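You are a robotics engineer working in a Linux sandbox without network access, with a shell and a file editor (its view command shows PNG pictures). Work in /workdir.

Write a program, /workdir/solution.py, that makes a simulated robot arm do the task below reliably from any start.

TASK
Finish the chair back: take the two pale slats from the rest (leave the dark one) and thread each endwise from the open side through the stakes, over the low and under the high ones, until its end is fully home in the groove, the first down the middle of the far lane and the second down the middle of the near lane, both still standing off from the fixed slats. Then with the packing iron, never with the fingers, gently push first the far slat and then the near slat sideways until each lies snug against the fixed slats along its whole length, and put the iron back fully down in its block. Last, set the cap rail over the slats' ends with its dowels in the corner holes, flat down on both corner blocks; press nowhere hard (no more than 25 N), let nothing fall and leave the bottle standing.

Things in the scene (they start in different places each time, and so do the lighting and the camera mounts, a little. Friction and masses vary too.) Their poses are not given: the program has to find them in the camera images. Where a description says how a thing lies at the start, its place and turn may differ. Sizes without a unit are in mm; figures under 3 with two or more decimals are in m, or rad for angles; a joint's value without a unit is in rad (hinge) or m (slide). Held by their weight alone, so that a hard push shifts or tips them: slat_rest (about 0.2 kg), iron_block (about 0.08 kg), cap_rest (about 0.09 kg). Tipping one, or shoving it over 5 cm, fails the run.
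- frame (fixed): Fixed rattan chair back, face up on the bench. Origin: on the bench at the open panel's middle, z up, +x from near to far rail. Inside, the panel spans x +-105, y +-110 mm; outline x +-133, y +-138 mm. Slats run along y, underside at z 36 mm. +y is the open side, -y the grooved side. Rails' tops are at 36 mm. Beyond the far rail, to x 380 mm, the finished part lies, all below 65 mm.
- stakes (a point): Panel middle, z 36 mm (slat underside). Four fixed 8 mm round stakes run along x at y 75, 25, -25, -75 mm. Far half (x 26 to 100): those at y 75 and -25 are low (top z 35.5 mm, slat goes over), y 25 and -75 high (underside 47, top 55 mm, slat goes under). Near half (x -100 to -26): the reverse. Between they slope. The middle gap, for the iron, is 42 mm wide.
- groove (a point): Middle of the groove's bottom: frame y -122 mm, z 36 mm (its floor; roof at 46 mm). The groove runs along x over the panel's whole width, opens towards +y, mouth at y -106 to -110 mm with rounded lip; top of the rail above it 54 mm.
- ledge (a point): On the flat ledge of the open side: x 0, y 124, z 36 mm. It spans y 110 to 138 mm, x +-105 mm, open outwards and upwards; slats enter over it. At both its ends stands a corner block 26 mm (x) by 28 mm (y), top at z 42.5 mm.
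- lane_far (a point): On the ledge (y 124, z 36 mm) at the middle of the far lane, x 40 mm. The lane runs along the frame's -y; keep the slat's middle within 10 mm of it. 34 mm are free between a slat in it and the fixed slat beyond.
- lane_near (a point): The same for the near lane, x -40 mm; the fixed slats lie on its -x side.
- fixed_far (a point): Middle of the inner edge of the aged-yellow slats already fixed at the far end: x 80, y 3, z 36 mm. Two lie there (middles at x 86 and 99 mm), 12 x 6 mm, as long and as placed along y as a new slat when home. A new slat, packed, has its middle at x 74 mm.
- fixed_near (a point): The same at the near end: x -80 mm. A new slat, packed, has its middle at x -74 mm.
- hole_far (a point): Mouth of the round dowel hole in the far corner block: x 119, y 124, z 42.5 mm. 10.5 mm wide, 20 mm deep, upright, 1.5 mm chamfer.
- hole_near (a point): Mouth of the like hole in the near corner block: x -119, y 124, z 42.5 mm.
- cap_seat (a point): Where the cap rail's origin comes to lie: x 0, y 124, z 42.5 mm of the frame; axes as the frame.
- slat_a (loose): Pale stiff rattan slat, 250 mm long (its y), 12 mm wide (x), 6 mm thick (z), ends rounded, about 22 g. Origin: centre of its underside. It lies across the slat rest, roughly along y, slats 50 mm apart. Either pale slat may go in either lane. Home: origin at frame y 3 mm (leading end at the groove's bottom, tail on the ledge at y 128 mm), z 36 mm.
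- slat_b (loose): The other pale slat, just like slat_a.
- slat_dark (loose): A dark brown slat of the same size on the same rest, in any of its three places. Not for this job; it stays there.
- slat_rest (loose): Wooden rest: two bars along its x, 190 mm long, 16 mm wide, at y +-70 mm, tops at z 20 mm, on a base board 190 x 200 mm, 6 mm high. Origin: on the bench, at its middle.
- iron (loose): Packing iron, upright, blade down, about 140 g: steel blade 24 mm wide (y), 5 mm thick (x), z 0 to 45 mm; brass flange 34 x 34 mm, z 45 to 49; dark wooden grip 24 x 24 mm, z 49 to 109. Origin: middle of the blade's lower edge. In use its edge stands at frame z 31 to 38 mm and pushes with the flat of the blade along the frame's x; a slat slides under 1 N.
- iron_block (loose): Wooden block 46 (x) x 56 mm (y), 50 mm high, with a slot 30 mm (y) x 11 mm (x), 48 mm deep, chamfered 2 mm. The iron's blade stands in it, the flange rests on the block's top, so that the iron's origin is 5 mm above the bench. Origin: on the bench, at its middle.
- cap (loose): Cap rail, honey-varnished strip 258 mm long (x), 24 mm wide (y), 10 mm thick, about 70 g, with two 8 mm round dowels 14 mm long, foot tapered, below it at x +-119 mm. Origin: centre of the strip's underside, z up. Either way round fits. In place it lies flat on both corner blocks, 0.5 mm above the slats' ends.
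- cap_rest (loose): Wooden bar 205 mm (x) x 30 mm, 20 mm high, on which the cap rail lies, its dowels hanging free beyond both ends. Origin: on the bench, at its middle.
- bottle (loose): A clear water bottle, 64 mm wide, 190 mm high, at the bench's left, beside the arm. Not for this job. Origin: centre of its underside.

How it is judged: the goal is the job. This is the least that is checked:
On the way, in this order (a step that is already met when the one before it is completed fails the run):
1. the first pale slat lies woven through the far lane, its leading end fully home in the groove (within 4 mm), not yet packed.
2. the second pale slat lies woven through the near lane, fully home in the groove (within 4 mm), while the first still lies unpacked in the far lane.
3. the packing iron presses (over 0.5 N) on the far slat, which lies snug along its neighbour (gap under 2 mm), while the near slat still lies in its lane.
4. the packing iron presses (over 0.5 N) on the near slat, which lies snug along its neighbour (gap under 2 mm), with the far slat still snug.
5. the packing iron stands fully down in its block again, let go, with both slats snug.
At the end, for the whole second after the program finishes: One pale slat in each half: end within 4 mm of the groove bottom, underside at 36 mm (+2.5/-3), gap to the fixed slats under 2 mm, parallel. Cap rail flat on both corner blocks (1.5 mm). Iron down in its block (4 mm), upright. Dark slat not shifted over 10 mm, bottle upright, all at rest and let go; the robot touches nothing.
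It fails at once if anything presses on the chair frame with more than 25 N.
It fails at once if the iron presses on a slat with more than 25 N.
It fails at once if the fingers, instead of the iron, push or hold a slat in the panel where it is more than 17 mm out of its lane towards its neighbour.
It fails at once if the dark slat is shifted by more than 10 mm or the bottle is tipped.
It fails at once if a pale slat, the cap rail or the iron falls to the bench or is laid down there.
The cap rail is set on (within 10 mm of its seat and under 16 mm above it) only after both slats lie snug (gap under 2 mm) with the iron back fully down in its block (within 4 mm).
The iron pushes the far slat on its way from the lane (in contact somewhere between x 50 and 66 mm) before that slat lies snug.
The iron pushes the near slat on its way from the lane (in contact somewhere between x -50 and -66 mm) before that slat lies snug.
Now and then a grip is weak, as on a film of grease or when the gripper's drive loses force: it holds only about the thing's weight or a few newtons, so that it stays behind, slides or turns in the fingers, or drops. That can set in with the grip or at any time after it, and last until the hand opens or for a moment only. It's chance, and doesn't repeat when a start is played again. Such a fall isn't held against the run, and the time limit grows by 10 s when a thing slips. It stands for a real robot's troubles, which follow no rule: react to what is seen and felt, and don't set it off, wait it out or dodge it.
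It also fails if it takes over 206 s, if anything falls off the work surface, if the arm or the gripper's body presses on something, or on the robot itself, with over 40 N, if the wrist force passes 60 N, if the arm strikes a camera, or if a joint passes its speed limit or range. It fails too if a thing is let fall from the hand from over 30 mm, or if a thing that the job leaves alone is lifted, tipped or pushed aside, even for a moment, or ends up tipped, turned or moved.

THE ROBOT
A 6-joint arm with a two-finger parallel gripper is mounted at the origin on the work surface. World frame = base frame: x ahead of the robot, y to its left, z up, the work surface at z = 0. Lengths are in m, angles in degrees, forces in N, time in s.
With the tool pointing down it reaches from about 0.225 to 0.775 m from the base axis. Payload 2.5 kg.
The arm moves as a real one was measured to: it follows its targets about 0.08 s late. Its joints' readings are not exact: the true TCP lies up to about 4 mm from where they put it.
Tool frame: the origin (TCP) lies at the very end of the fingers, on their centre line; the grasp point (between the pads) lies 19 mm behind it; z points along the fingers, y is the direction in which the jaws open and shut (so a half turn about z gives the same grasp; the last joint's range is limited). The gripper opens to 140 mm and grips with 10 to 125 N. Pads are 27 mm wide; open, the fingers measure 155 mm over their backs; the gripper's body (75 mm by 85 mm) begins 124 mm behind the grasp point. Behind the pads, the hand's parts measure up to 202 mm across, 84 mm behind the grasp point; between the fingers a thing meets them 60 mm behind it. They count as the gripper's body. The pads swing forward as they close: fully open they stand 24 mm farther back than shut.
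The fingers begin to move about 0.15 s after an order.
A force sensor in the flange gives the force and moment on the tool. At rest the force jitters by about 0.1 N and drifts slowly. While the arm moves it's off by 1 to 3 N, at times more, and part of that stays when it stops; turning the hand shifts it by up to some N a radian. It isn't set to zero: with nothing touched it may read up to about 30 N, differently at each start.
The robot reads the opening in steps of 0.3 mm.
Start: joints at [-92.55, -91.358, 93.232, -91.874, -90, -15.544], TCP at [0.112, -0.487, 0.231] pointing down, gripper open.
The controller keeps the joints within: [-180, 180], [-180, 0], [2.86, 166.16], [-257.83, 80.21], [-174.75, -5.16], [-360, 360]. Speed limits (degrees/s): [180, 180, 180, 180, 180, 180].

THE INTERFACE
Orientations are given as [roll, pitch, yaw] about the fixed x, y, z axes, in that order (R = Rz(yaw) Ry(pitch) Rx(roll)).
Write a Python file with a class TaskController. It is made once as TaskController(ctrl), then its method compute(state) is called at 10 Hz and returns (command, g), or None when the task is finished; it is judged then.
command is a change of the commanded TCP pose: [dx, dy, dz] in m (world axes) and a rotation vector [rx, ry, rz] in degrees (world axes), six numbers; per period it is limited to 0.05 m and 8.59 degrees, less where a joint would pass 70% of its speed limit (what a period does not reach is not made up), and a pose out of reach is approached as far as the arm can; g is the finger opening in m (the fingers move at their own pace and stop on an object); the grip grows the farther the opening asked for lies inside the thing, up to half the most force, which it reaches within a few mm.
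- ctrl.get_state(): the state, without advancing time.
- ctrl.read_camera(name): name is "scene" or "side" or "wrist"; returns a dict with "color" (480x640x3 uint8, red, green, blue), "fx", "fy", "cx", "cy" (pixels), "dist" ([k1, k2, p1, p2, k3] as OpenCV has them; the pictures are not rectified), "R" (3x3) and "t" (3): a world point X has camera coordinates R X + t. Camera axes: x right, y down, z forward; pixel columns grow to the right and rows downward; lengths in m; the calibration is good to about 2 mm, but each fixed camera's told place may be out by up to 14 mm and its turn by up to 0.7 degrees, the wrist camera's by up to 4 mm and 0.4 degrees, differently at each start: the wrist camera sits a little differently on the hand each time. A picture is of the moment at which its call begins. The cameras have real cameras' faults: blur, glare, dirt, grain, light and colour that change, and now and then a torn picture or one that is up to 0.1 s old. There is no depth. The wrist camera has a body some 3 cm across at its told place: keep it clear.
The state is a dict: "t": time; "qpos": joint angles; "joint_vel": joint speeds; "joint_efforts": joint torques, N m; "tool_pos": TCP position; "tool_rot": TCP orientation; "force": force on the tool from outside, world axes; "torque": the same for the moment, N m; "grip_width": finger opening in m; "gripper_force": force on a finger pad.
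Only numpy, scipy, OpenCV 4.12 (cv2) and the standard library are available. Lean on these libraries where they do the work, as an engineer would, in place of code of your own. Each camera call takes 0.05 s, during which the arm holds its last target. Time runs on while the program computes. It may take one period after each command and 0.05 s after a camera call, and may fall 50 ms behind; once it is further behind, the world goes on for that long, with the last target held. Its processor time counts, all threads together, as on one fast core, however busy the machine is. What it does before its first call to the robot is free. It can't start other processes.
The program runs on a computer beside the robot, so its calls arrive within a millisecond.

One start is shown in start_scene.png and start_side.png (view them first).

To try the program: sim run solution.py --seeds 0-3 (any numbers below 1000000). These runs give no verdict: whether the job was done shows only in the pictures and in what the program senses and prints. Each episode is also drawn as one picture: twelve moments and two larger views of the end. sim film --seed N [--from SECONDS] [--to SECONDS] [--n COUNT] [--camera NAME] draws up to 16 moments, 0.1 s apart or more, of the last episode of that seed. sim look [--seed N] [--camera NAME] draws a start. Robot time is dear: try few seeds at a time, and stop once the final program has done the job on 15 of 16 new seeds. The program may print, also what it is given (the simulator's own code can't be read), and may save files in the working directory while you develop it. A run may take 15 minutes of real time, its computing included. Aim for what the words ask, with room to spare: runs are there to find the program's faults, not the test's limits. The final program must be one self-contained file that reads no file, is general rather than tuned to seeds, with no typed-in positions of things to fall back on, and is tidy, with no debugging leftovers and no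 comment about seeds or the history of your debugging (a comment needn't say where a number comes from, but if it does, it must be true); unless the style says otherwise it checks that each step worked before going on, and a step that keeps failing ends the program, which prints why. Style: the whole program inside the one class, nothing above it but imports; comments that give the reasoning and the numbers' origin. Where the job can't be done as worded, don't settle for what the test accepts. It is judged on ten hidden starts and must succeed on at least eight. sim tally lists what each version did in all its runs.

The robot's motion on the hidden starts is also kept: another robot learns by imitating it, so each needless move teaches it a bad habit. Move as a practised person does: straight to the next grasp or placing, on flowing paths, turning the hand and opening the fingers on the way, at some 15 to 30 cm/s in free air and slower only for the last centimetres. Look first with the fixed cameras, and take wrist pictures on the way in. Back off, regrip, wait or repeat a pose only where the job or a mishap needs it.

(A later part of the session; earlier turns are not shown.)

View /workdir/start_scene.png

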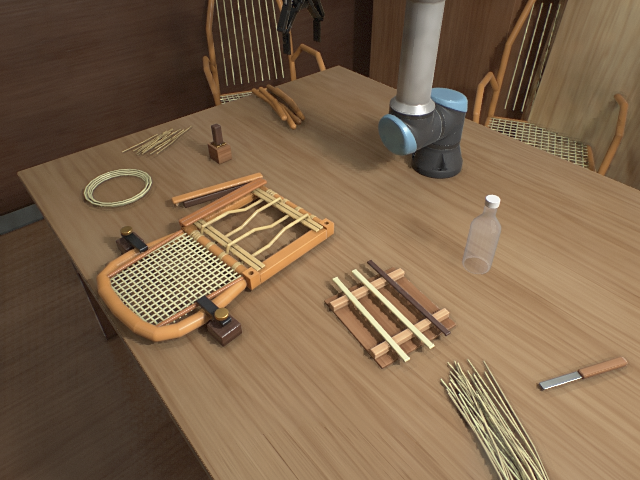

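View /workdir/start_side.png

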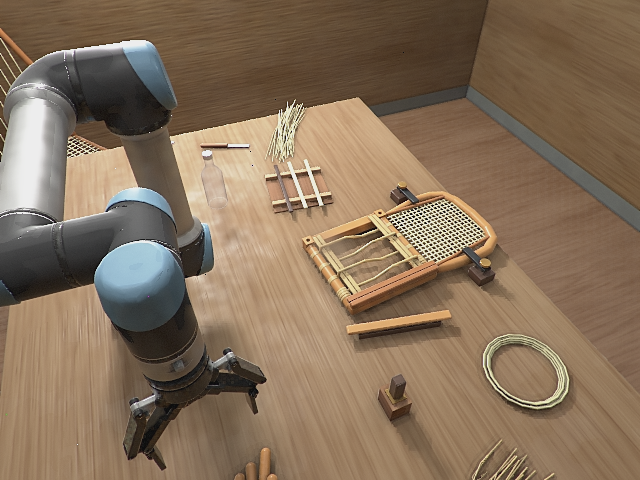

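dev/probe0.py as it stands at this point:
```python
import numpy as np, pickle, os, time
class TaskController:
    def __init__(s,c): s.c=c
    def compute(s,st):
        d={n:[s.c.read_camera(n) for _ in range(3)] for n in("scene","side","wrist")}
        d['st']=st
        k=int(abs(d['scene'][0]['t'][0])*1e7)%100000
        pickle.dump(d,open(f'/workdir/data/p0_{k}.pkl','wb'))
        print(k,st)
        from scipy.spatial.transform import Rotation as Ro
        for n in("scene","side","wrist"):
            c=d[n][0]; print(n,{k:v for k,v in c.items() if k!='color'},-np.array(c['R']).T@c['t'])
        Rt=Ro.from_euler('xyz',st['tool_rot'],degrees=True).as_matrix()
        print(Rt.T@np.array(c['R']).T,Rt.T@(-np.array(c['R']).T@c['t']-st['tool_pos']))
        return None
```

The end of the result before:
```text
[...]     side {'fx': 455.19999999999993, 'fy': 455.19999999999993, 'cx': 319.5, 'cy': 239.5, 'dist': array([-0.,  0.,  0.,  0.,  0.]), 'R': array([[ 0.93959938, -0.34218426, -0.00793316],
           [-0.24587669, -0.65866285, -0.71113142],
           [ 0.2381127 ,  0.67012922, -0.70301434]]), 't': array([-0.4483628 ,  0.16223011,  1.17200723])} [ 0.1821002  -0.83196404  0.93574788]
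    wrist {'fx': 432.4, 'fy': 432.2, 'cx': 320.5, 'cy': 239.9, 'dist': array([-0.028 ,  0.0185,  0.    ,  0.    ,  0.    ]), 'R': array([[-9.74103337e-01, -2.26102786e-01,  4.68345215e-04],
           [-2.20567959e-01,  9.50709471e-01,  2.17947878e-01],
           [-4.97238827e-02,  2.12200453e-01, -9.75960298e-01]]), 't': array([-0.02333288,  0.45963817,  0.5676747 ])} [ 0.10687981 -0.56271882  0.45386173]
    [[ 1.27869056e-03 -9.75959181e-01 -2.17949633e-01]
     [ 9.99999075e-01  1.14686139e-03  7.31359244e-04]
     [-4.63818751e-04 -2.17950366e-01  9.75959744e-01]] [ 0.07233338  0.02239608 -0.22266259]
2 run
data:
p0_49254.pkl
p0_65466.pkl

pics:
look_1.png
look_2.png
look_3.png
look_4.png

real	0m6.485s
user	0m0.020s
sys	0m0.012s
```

```bash
cd /workdir; cat > dev/probe0.py <<'E'
import numpy as np, pickle
class TaskController:
    def __init__(s,c): s.c=c
    def compute(s,st):
        d={n:[s.c.read_camera(n) for _ in range(2)] for n in("scene","side","wrist")}
        d['st']=st
        k=int(abs(d['scene'][0]['t'][0])*1e7)%100000
        pickle.dump(d,open(f'/workdir/data/p0_{k}.pkl','wb'))
        print('KEY',k)
        return None
E
sim run dev/probe0.py --seeds 0-23 > out.txt; python3 - <<'E'
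import re,os
t=open('out.txt').read()
for s,k in re.findall(r'seed (\d+):.*?KEY (\d+)',t,re.S):
    os.rename(f'data/p0_{k}.pkl',f'data/start_{s}.pkl')
E
cat > dev/u.py <<'E'
import numpy as np,cv2,pickle
def load(p): return pickle.load(open(p,'rb'))
def K(c): return np.array([[c['fx'],0,c['cx']],[0,c['fy'],c['cy']],[0,0,1]])
def proj(c,P):
    P=np.asarray(P,float);X=P@np.array(c['R']).T+c['t'];x=X[...,:2]/X[...,2:];r=(x*x).sum(-1,keepdims=True)
    x=x*(1+c['dist'][0]*r+c['dist'][1]*r*r);return x*[c['fx'],c['fy']]+[c['cx'],c['cy']]
def back(c,uv,z):
    x=cv2.undistortPoints(np.array(uv,float).reshape(-1,1,2),K(c),np.array(c['dist']))[:,0]
    d=np.c_[x,np.ones(len(x))]@np.array(c['R']);o=-np.array(c['R']).T@c['t']
    return o+d*((z-o[2])/d[:,2])[:,None]
def ortho(c,z,x0=.1,x1=1.,y0=-.6,y1=.7,r=.002):
    X,Y=np.meshgrid(np.arange(x0,x1,r),np.arange(y1,y0,-r))
    uv=proj(c,np.dstack([X,Y,X*0+z])).astype('f4')
    return cv2.remap(c['color'],uv[...,0],uv[...,1],cv2.INTER_CUBIC)
def save(p,im): cv2.imwrite(p,im[...,::-1] if im.ndim==3 else im)
def grid(ims,n):
    ims=list(ims)
    while len(ims)%n: ims.append(ims[0]*0)
    return np.vstack([np.hstack(ims[i:i+n]) for i in range(0,len(ims),n)])
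E
cd dev; python3 - <<'E'
from u import *
D=[load(f'../data/start_{s}.pkl') for s in range(24)]
save('../pics/a.png',grid([ortho(d['scene'][0],.03,r=.004) for d in D],8))
save('../pics/b.png',grid([ortho(d['side'][0],.03,r=.004) for d in D],8))
save('../pics/c.png',grid([D[s][n][0]['color'] for s in (4,5,6) for n in ('scene','side','wrist')],3))
E
```

View /workdir/pics/a.png

View /workdir/pics/b.png

View /workdir/pics/c.png

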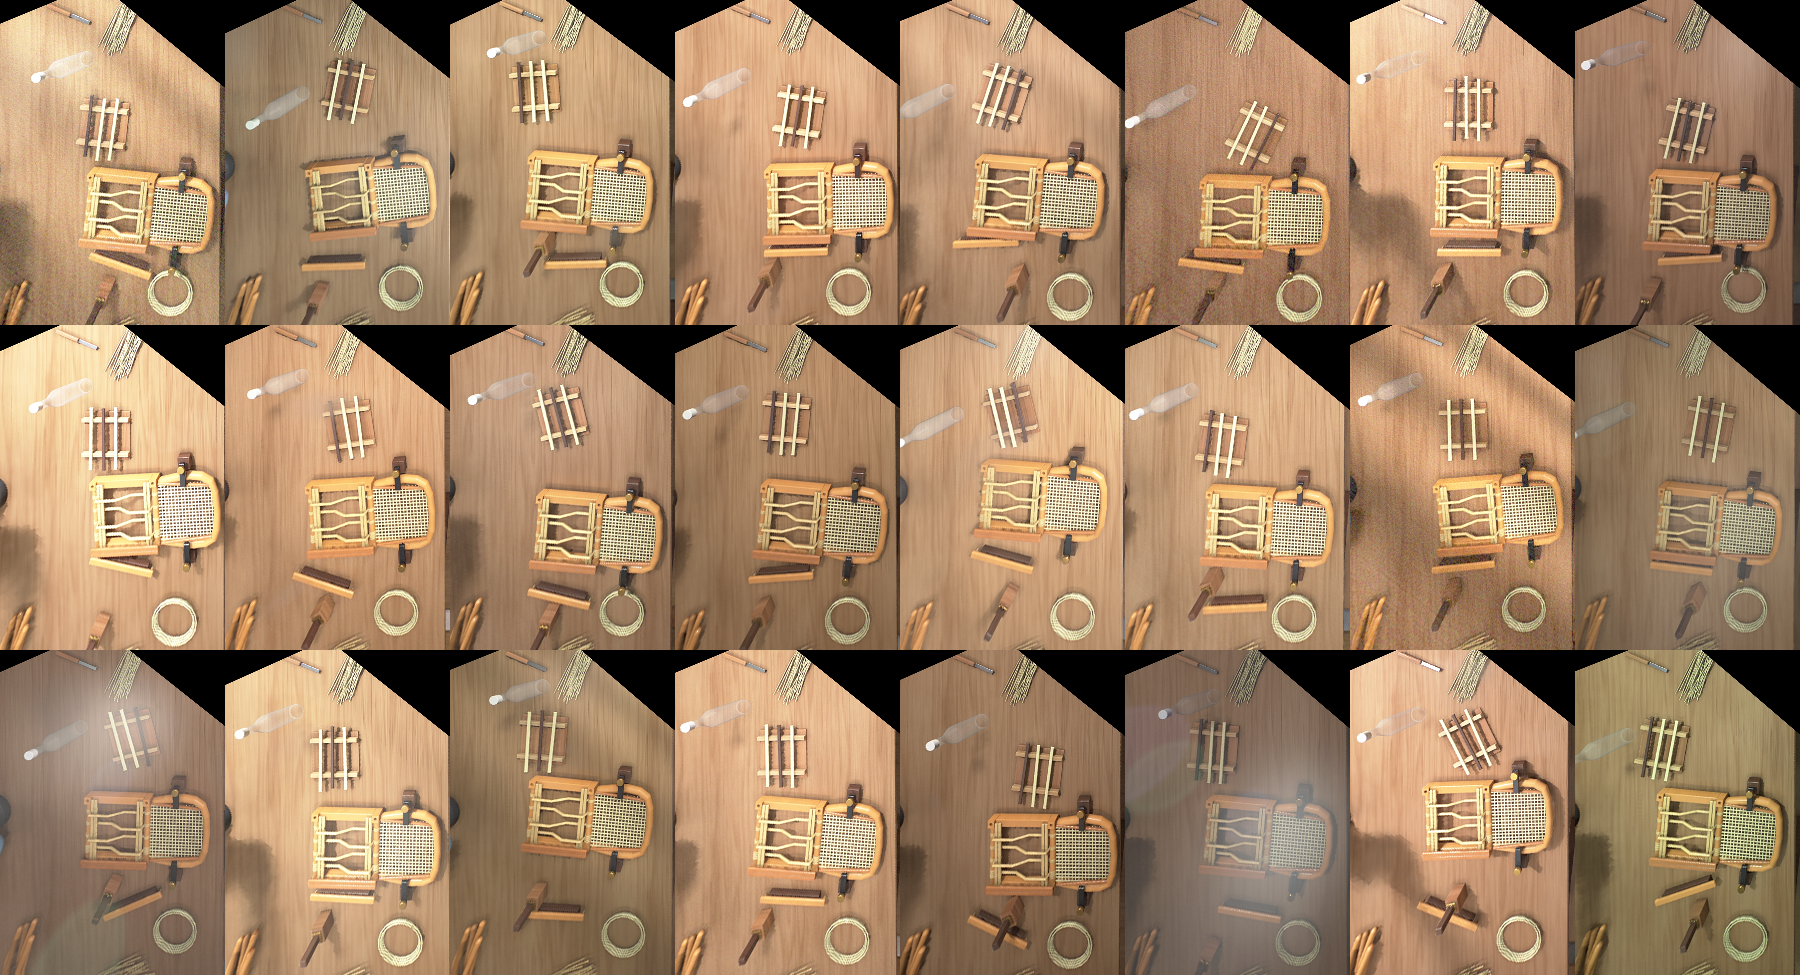

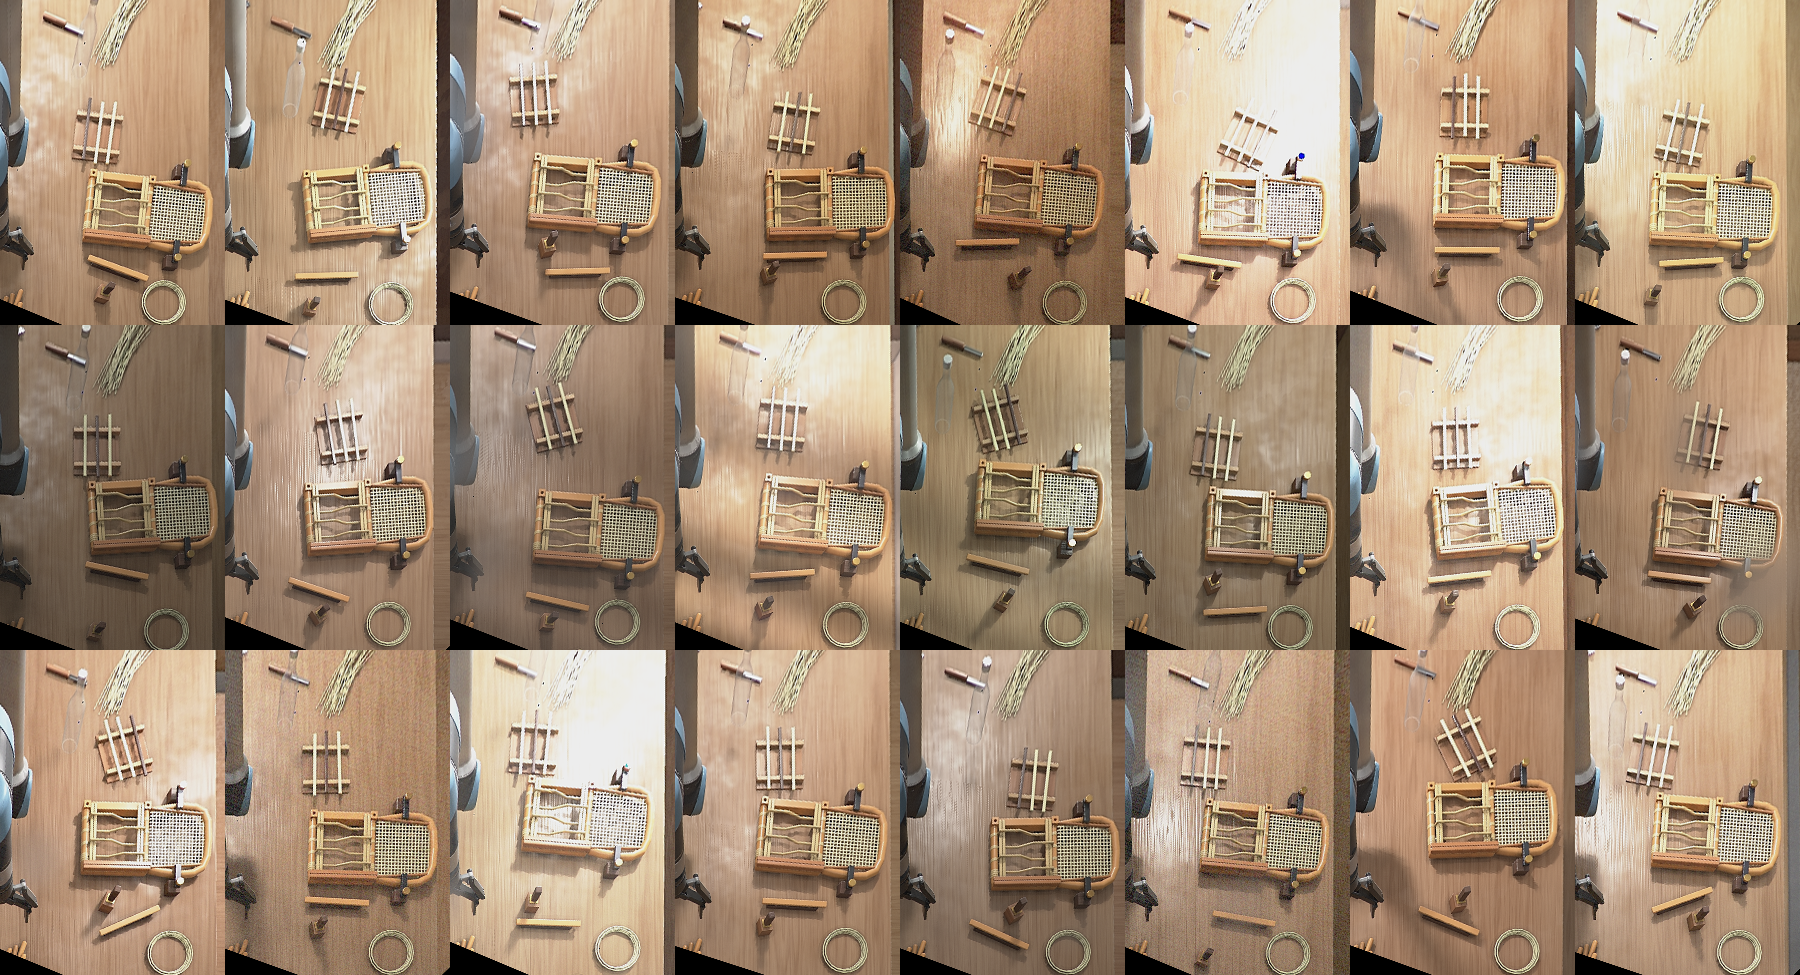

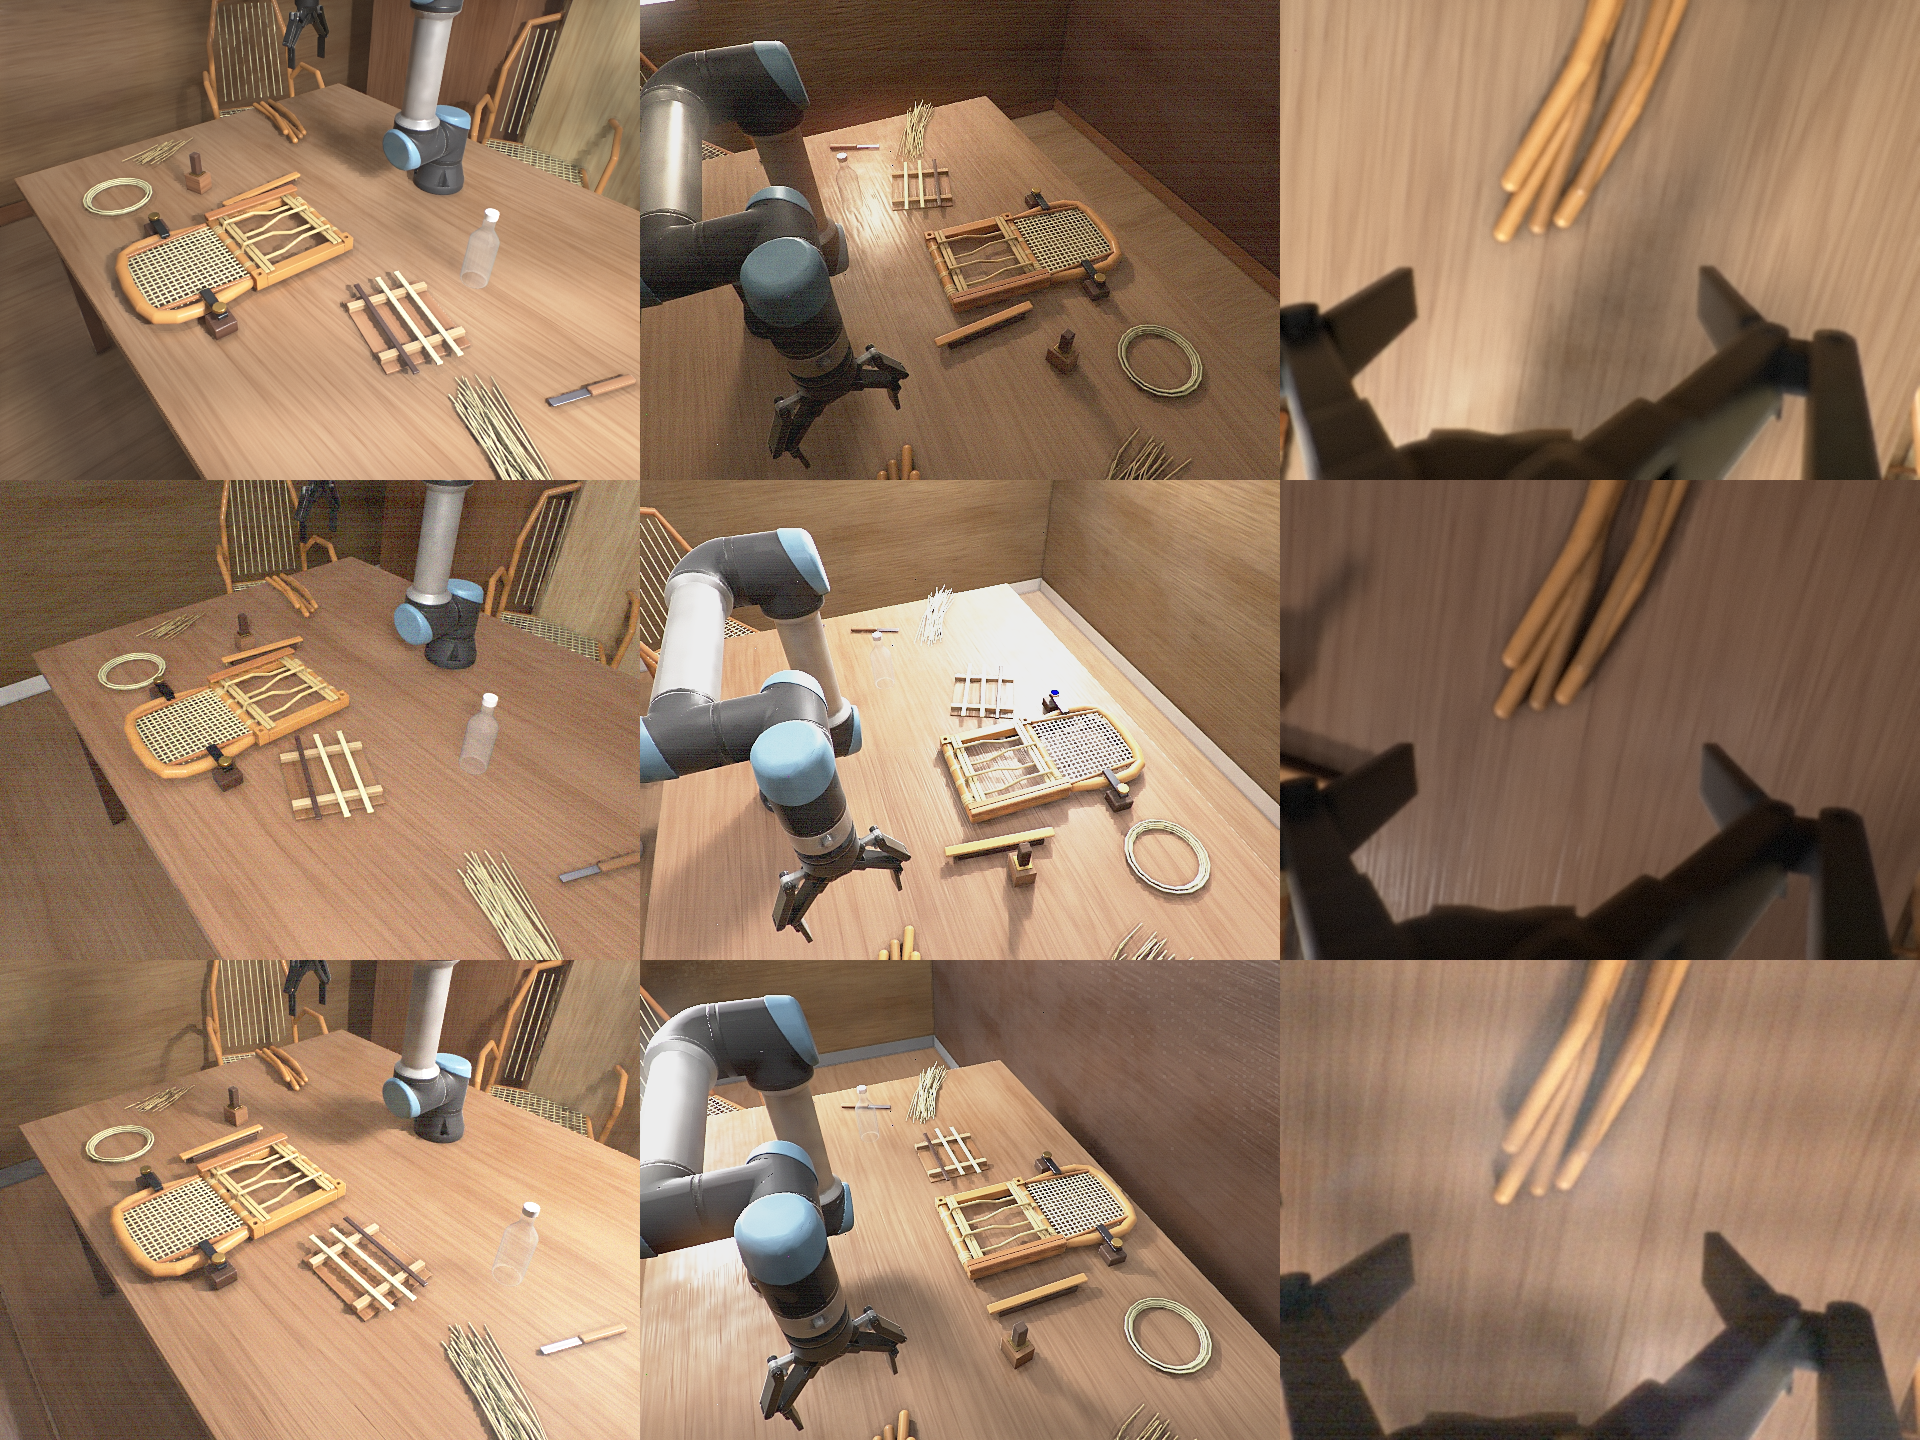

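```bash
cd /workdir; cat > dev/probe1.py <<'E'
import numpy as np, pickle
from scipy.spatial.transform import Rotation as Ro
class TaskController:
    def __init__(s,c):
        s.c=c; s.st=c.get_state(); s.p=s.st['tool_pos'].copy(); s.yaw=s.st['tool_rot'][2]; s.g=.14; s.D=[]; s.L=[]; s.gen=s.run()
    def snap(s,tag):
        st=s.c.get_state(); c=s.c.read_camera('wrist'); c['st']=st; c['tag']=tag; s.D.append(c)
    def go(s,p,yaw,snap=False):
        p=np.array(p); n=int(max(np.linalg.norm(p-s.p)/.02,abs(yaw-s.yaw)/4,4)); p0,y0=s.p.copy(),s.yaw
        for i in range(1,n+1):
            u=i/n;u=u*u*(3-2*u); q=p0+(p-p0)*u; y=y0+(yaw-y0)*u
            if snap and i%2: s.snap('mv')
            d=[*(q-s.p),0,0,y-s.yaw]; s.p,s.yaw=q,y
            yield d
        for i in range(5): yield [0]*6
        s.snap('st')
    def run(s):
        s.snap('st')
        yield from s.go([.53,-.44,.17],-90)
        yield from s.go([.58,-.12,.2],-90)
        yield from s.go([.58,-.10,.1],-90)
        s.g=.04
        yield from s.go([.53,.2,.12],-90,True)
        yield from s.go([.53,.28,.06],-90)
        s.g=.012
        yield from s.go([.6,-.02,.07],-90,True)
        s.g=.024
        yield from s.go([.58,-.04,.1],-180)
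        s.g=.06
        yield from s.go([.58,-.35,.15],-180)
        pickle.dump((s.D,s.L),open('/workdir/data/survey0.pkl','wb'))
    def compute(s,st):
        s.L.append((st,s.p.copy()))
        d=next(s.gen,None)
        return None if d is None else (d,s.g)
E
time sim run dev/probe1.py --seeds 0; cd dev; python3 - <<'E'
from u import *
D,L=load('../data/survey0.pkl')
save('../pics/a.png',grid([d['color'] for d in D if d['tag']=='st'],3))
save('../pics/b.png',grid([d['color'] for d in D if d['tag']=='mv'][:9],3))
np.set_printoptions(precision=2,suppress=True,linewidth=200)
for st,p in L[50:100]: print(round(st['t'],3),st['tool_pos']*1e3,(p-st['tool_pos'])*1e3,st['force'],st['torque'],st['grip_width'],st['tool_rot'])
E
```

View /workdir/pics/a.png

View /workdir/pics/b.png

```text
seed 0: ran (17.85 s)
  peaks (forces smoothed over 0.04 s; joint_speed as a share of its limit): {'wrist_N': 3.64, 'joint_speed': 0.33}
seed 0 drawn, picture: /workdir/pics/film_27_0.png
1 run
5.15 [ 580.57 -111.7   157.34] [ -0.57   4.66 -22.14] [  8.82  16.26 -29.08] [ 0.63 -0.09  0.18] 0.14012 [-179.94   -0.03  -90.01]
5.25 [ 580.17 -105.95  129.26] [ -0.17   3.87 -18.86] [ 10.14  15.41 -28.89] [ 0.66 -0.08  0.19] 0.14012 [179.98   0.01 -90.  ]
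5.35 [ 579.6  -101.56  108.43] [ 0.4   1.56 -8.43] [ 10.25  17.32 -29.53] [ 0.71 -0.07  0.2 ] 0.14012 [179.91   0.04 -89.99]
5.45 [579.56 -99.92 100.29] [ 0.44 -0.08 -0.29] [ 10.1   16.89 -29.7 ] [ 0.67 -0.09  0.19] 0.14012 [179.91   0.04 -89.99]
5.55 [579.9  -99.94  99.86] [ 0.1  -0.06  0.14] [ 10.33  16.68 -28.5 ] [ 0.66 -0.07  0.18] 0.14012 [179.97   0.01 -90.  ]
5.65 [579.99 -99.98  99.97] [ 0.01 -0.02  0.03] [ 10.07  16.87 -28.69] [ 0.66 -0.07  0.19] 0.14012 [180.   0. -90.]
5.75 [580.   -99.99  99.99] [ 0.   -0.01  0.01] [ 10.27  16.72 -28.96] [ 0.66 -0.08  0.18] 0.14012 [180.   0. -90.]
5.85 [ 579.99 -100.    100.  ] [0.01 0.   0.  ] [ 10.25  16.71 -28.86] [ 0.64 -0.08  0.19] 0.14012 [180.  -0. -90.]
6.05 [579.78 -98.83 100.05] [-0.42  2.65  0.21] [ 10.22  16.36 -28.87] [ 0.61 -0.08  0.18] 0.14012 [180.    -0.   -90.01]
6.15 [578.81 -93.13 100.38] [-1.24  7.71  0.59] [ 10.52  16.07 -29.23] [ 0.56 -0.11  0.18] 0.1302 [179.99  -0.   -90.03]
6.3 [576.7  -80.36 101.23] [-1.9  11.56  0.85] [  9.98  14.82 -29.3 ] [ 0.48 -0.12  0.18] 0.09269 [179.99  -0.01 -90.03]
6.4 [573.94 -63.25 102.37] [-2.71 15.87  1.13] [ 10.23  16.03 -29.67] [ 0.59 -0.11  0.19] 0.06758 [179.99  -0.   -90.04]
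6.55 [570.06 -39.68 104.01] [-3.02 17.46  1.18] [  9.78  14.15 -29.44] [ 0.39 -0.12  0.16] 0.03999 [180.    -0.01 -90.02]
6.65 [566.04 -15.17 105.59] [-3.64 20.77  1.45] [ 11.16  15.95 -29.35] [ 0.59 -0.12  0.18] 0.03999 [179.99  -0.   -90.03]
6.8 [561.08  14.62 107.65] [-3.59 20.4   1.35] [ 10.42  14.38 -29.5 ] [ 0.38 -0.13  0.19] 0.03999 [180.    -0.02 -90.02]
6.9 [556.51  42.48 109.47] [-4.01 22.5   1.53] [  9.91  16.19 -27.52] [ 0.63 -0.1   0.19] 0.03999 [179.99  -0.   -90.03]
7.05 [551.19  74.01 111.61] [-3.59 20.39  1.35] [ 10.74  14.17 -28.67] [ 0.38 -0.14  0.18] 0.03999 [180.    -0.01 -90.01]
7.15 [546.72 101.19 113.41] [-3.76 21.03  1.41] [ 10.77  17.02 -28.08] [ 0.66 -0.09  0.18] 0.03999 [180.    -0.   -90.02]
7.3 [541.81 129.94 115.33] [-3.04 17.44  1.16] [ 10.63  14.82 -29.5 ] [ 0.41 -0.13  0.18] 0.03999 [180.    -0.01 -90.  ]
7.4 [538.09 152.45 116.84] [-2.89 16.35  1.08] [ 10.17  16.99 -28.21] [ 0.69 -0.08  0.19] 0.03999 [-180.      0.    -90.01]
7.55 [534.39 173.9  118.26] [-1.96 11.52  0.77] [ 10.89  15.94 -29.21] [ 0.51 -0.11  0.19] 0.03999 [180.    -0.01 -89.99]
7.65 [532.09 187.74 119.2 ] [-1.46  8.43  0.55] [  9.9   16.72 -29.09] [ 0.71 -0.08  0.19] 0.03999 [-180.      0.    -89.99]
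7.8 [530.42 197.36 119.82] [-0.42  2.64  0.18] [ 10.58  16.89 -29.08] [ 0.63 -0.07  0.17] 0.03999 [-180.      0.    -89.98]
7.9 [530.05 199.81 120.  ] [-0.05  0.19  0.  ] [ 10.3   17.17 -28.89] [ 0.68 -0.08  0.19] 0.03999 [-179.99    0.    -89.99]
8.0 [529.98 200.04 119.99] [ 0.02 -0.04  0.01] [ 10.46  16.73 -29.02] [ 0.63 -0.07  0.21] 0.03999 [180.     0.   -89.99]
8.1 [529.99 200.01 120.  ] [ 0.01 -0.01  0.  ] [ 10.65  16.88 -28.88] [ 0.66 -0.09  0.19] 0.03999 [180.  -0. -90.]
8.2 [530. 200. 120.] [ 0. -0.  0.] [ 10.59  16.57 -29.06] [ 0.65 -0.08  0.17] 0.03999 [180.  -0. -90.]
8.3 [530. 200. 120.] [ 0. -0.  0.] [ 10.64  16.68 -29.16] [ 0.66 -0.08  0.17] 0.03999 [180.  -0. -90.]
8.45 [530.42 203.91 117.25] [-0.42  8.59 -6.63] [  9.93  15.58 -27.58] [ 0.5 -0.1  0.2] 0.03999 [-179.94   -0.    -90.03]
8.55 [530.89 220.21 105.27] [ -0.89  19.79 -15.27] [ 10.61  14.84 -27.78] [ 0.46 -0.11  0.19] 0.03999 [-179.9     0.    -90.06]
8.65 [530.6  246.65  85.21] [ -0.6   20.85 -15.83] [ 10.3   14.8  -29.71] [ 0.64 -0.08  0.19] 0.03999 [-179.97    0.01  -90.03]
8.75 [529.74 269.5   67.59] [ 0.26 10.5  -7.59] [ 10.82  18.24 -29.98] [ 0.83 -0.05  0.18] 0.03999 [179.93  -0.   -89.97]
8.85 [529.46 279.19  60.25] [ 0.54  0.81 -0.25] [  9.93  18.08 -30.07] [ 0.83 -0.07  0.17] 0.03999 [179.92  -0.01 -89.95]
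8.95 [529.8  280.09  59.79] [ 0.2  -0.09  0.21] [  9.88  16.74 -28.84] [ 0.66 -0.07  0.18] 0.03999 [179.97  -0.01 -89.97]
9.05 [529.96 280.04  59.94] [ 0.04 -0.04  0.06] [ 10.04  16.43 -28.9 ] [ 0.65 -0.08  0.17] 0.03999 [179.99  -0.   -89.99]
9.15 [529.99 280.01  59.99] [ 0.01 -0.01  0.01] [ 10.07  16.51 -28.86] [ 0.64 -0.06  0.19] 0.03999 [180.  -0. -90.]
9.25 [530. 280.  60.] [ 0. -0.  0.] [ 10.02  16.62 -28.76] [ 0.66 -0.09  0.17] 0.03999 [180.  -0. -90.]
9.45 [530.27 278.8   60.04] [ 0.62 -2.62  0.09] [  9.97  17.16 -28.83] [ 0.7  -0.07  0.19] 0.03999 [180.     0.   -89.99]
9.55 [531.59 273.13  60.23] [ 1.81 -7.71  0.26] [ 10.11  17.84 -29.26] [ 0.75 -0.05  0.19] 0.03007 [180.     0.01 -89.97]
9.7 [534.54 260.36  60.62] [  2.74 -11.56   0.42] [ 10.05  18.53 -29.25] [ 0.85 -0.03  0.18] 0.01209 [179.99   0.01 -89.97]
9.8 [538.64 243.29  61.22] [  3.64 -15.91   0.54] [ 10.2   17.99 -28.79] [ 0.75 -0.08  0.19] 0.01209 [180.     0.01 -89.96]
9.95 [544.13 219.73  62.  ] [  4.01 -17.51   0.59] [  9.56  19.3  -29.39] [ 0.92 -0.02  0.18] 0.01209 [179.99   0.01 -89.98]
10.05 [549.97 195.28  62.84] [  4.67 -20.88   0.68] [ 10.08  18.56 -29.34] [ 0.74 -0.06  0.2 ] 0.01209 [180.     0.   -89.97]
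10.2 [556.88 165.46  63.84] [  4.62 -20.49   0.66] [  9.35  19.75 -29.66] [ 0.96 -0.01  0.2 ] 0.01209 [179.99   0.02 -89.98]
10.3 [563.48 137.67  64.78] [  5.01 -22.64   0.72] [ 10.37  17.   -28.5 ] [ 0.7  -0.09  0.2 ] 0.01209 [-180.      0.    -89.97]
10.45 [570.74 106.11  65.81] [  4.62 -20.51   0.67] [  9.54  19.9  -29.53] [ 0.95 -0.02  0.18] 0.01209 [180.     0.02 -89.99]
10.55 [577.18  78.94  66.75] [  4.68 -21.17   0.66] [ 10.75  17.15 -28.54] [ 0.66 -0.08  0.2 ] 0.01209 [-180.      0.    -89.98]
10.7 [583.75  50.15  67.66] [  3.97 -17.53   0.59] [ 10.63  18.48 -28.15] [ 0.89 -0.02  0.19] 0.01209 [180.     0.01 -90.  ]
10.8 [589.06  27.63  68.44] [  3.66 -16.43   0.52] [  9.57  16.09 -28.86] [ 0.64 -0.1   0.21] 0.01209 [-180.     -0.    -89.99]
10.95 [593.93   6.14  69.09] [  2.67 -11.56   0.42] [ 10.59  17.88 -29.22] [ 0.82 -0.06  0.2 ] 0.01209 [179.99   0.01 -90.01]

real	0m23.553s
user	0m0.027s
sys	0m0.011s
```

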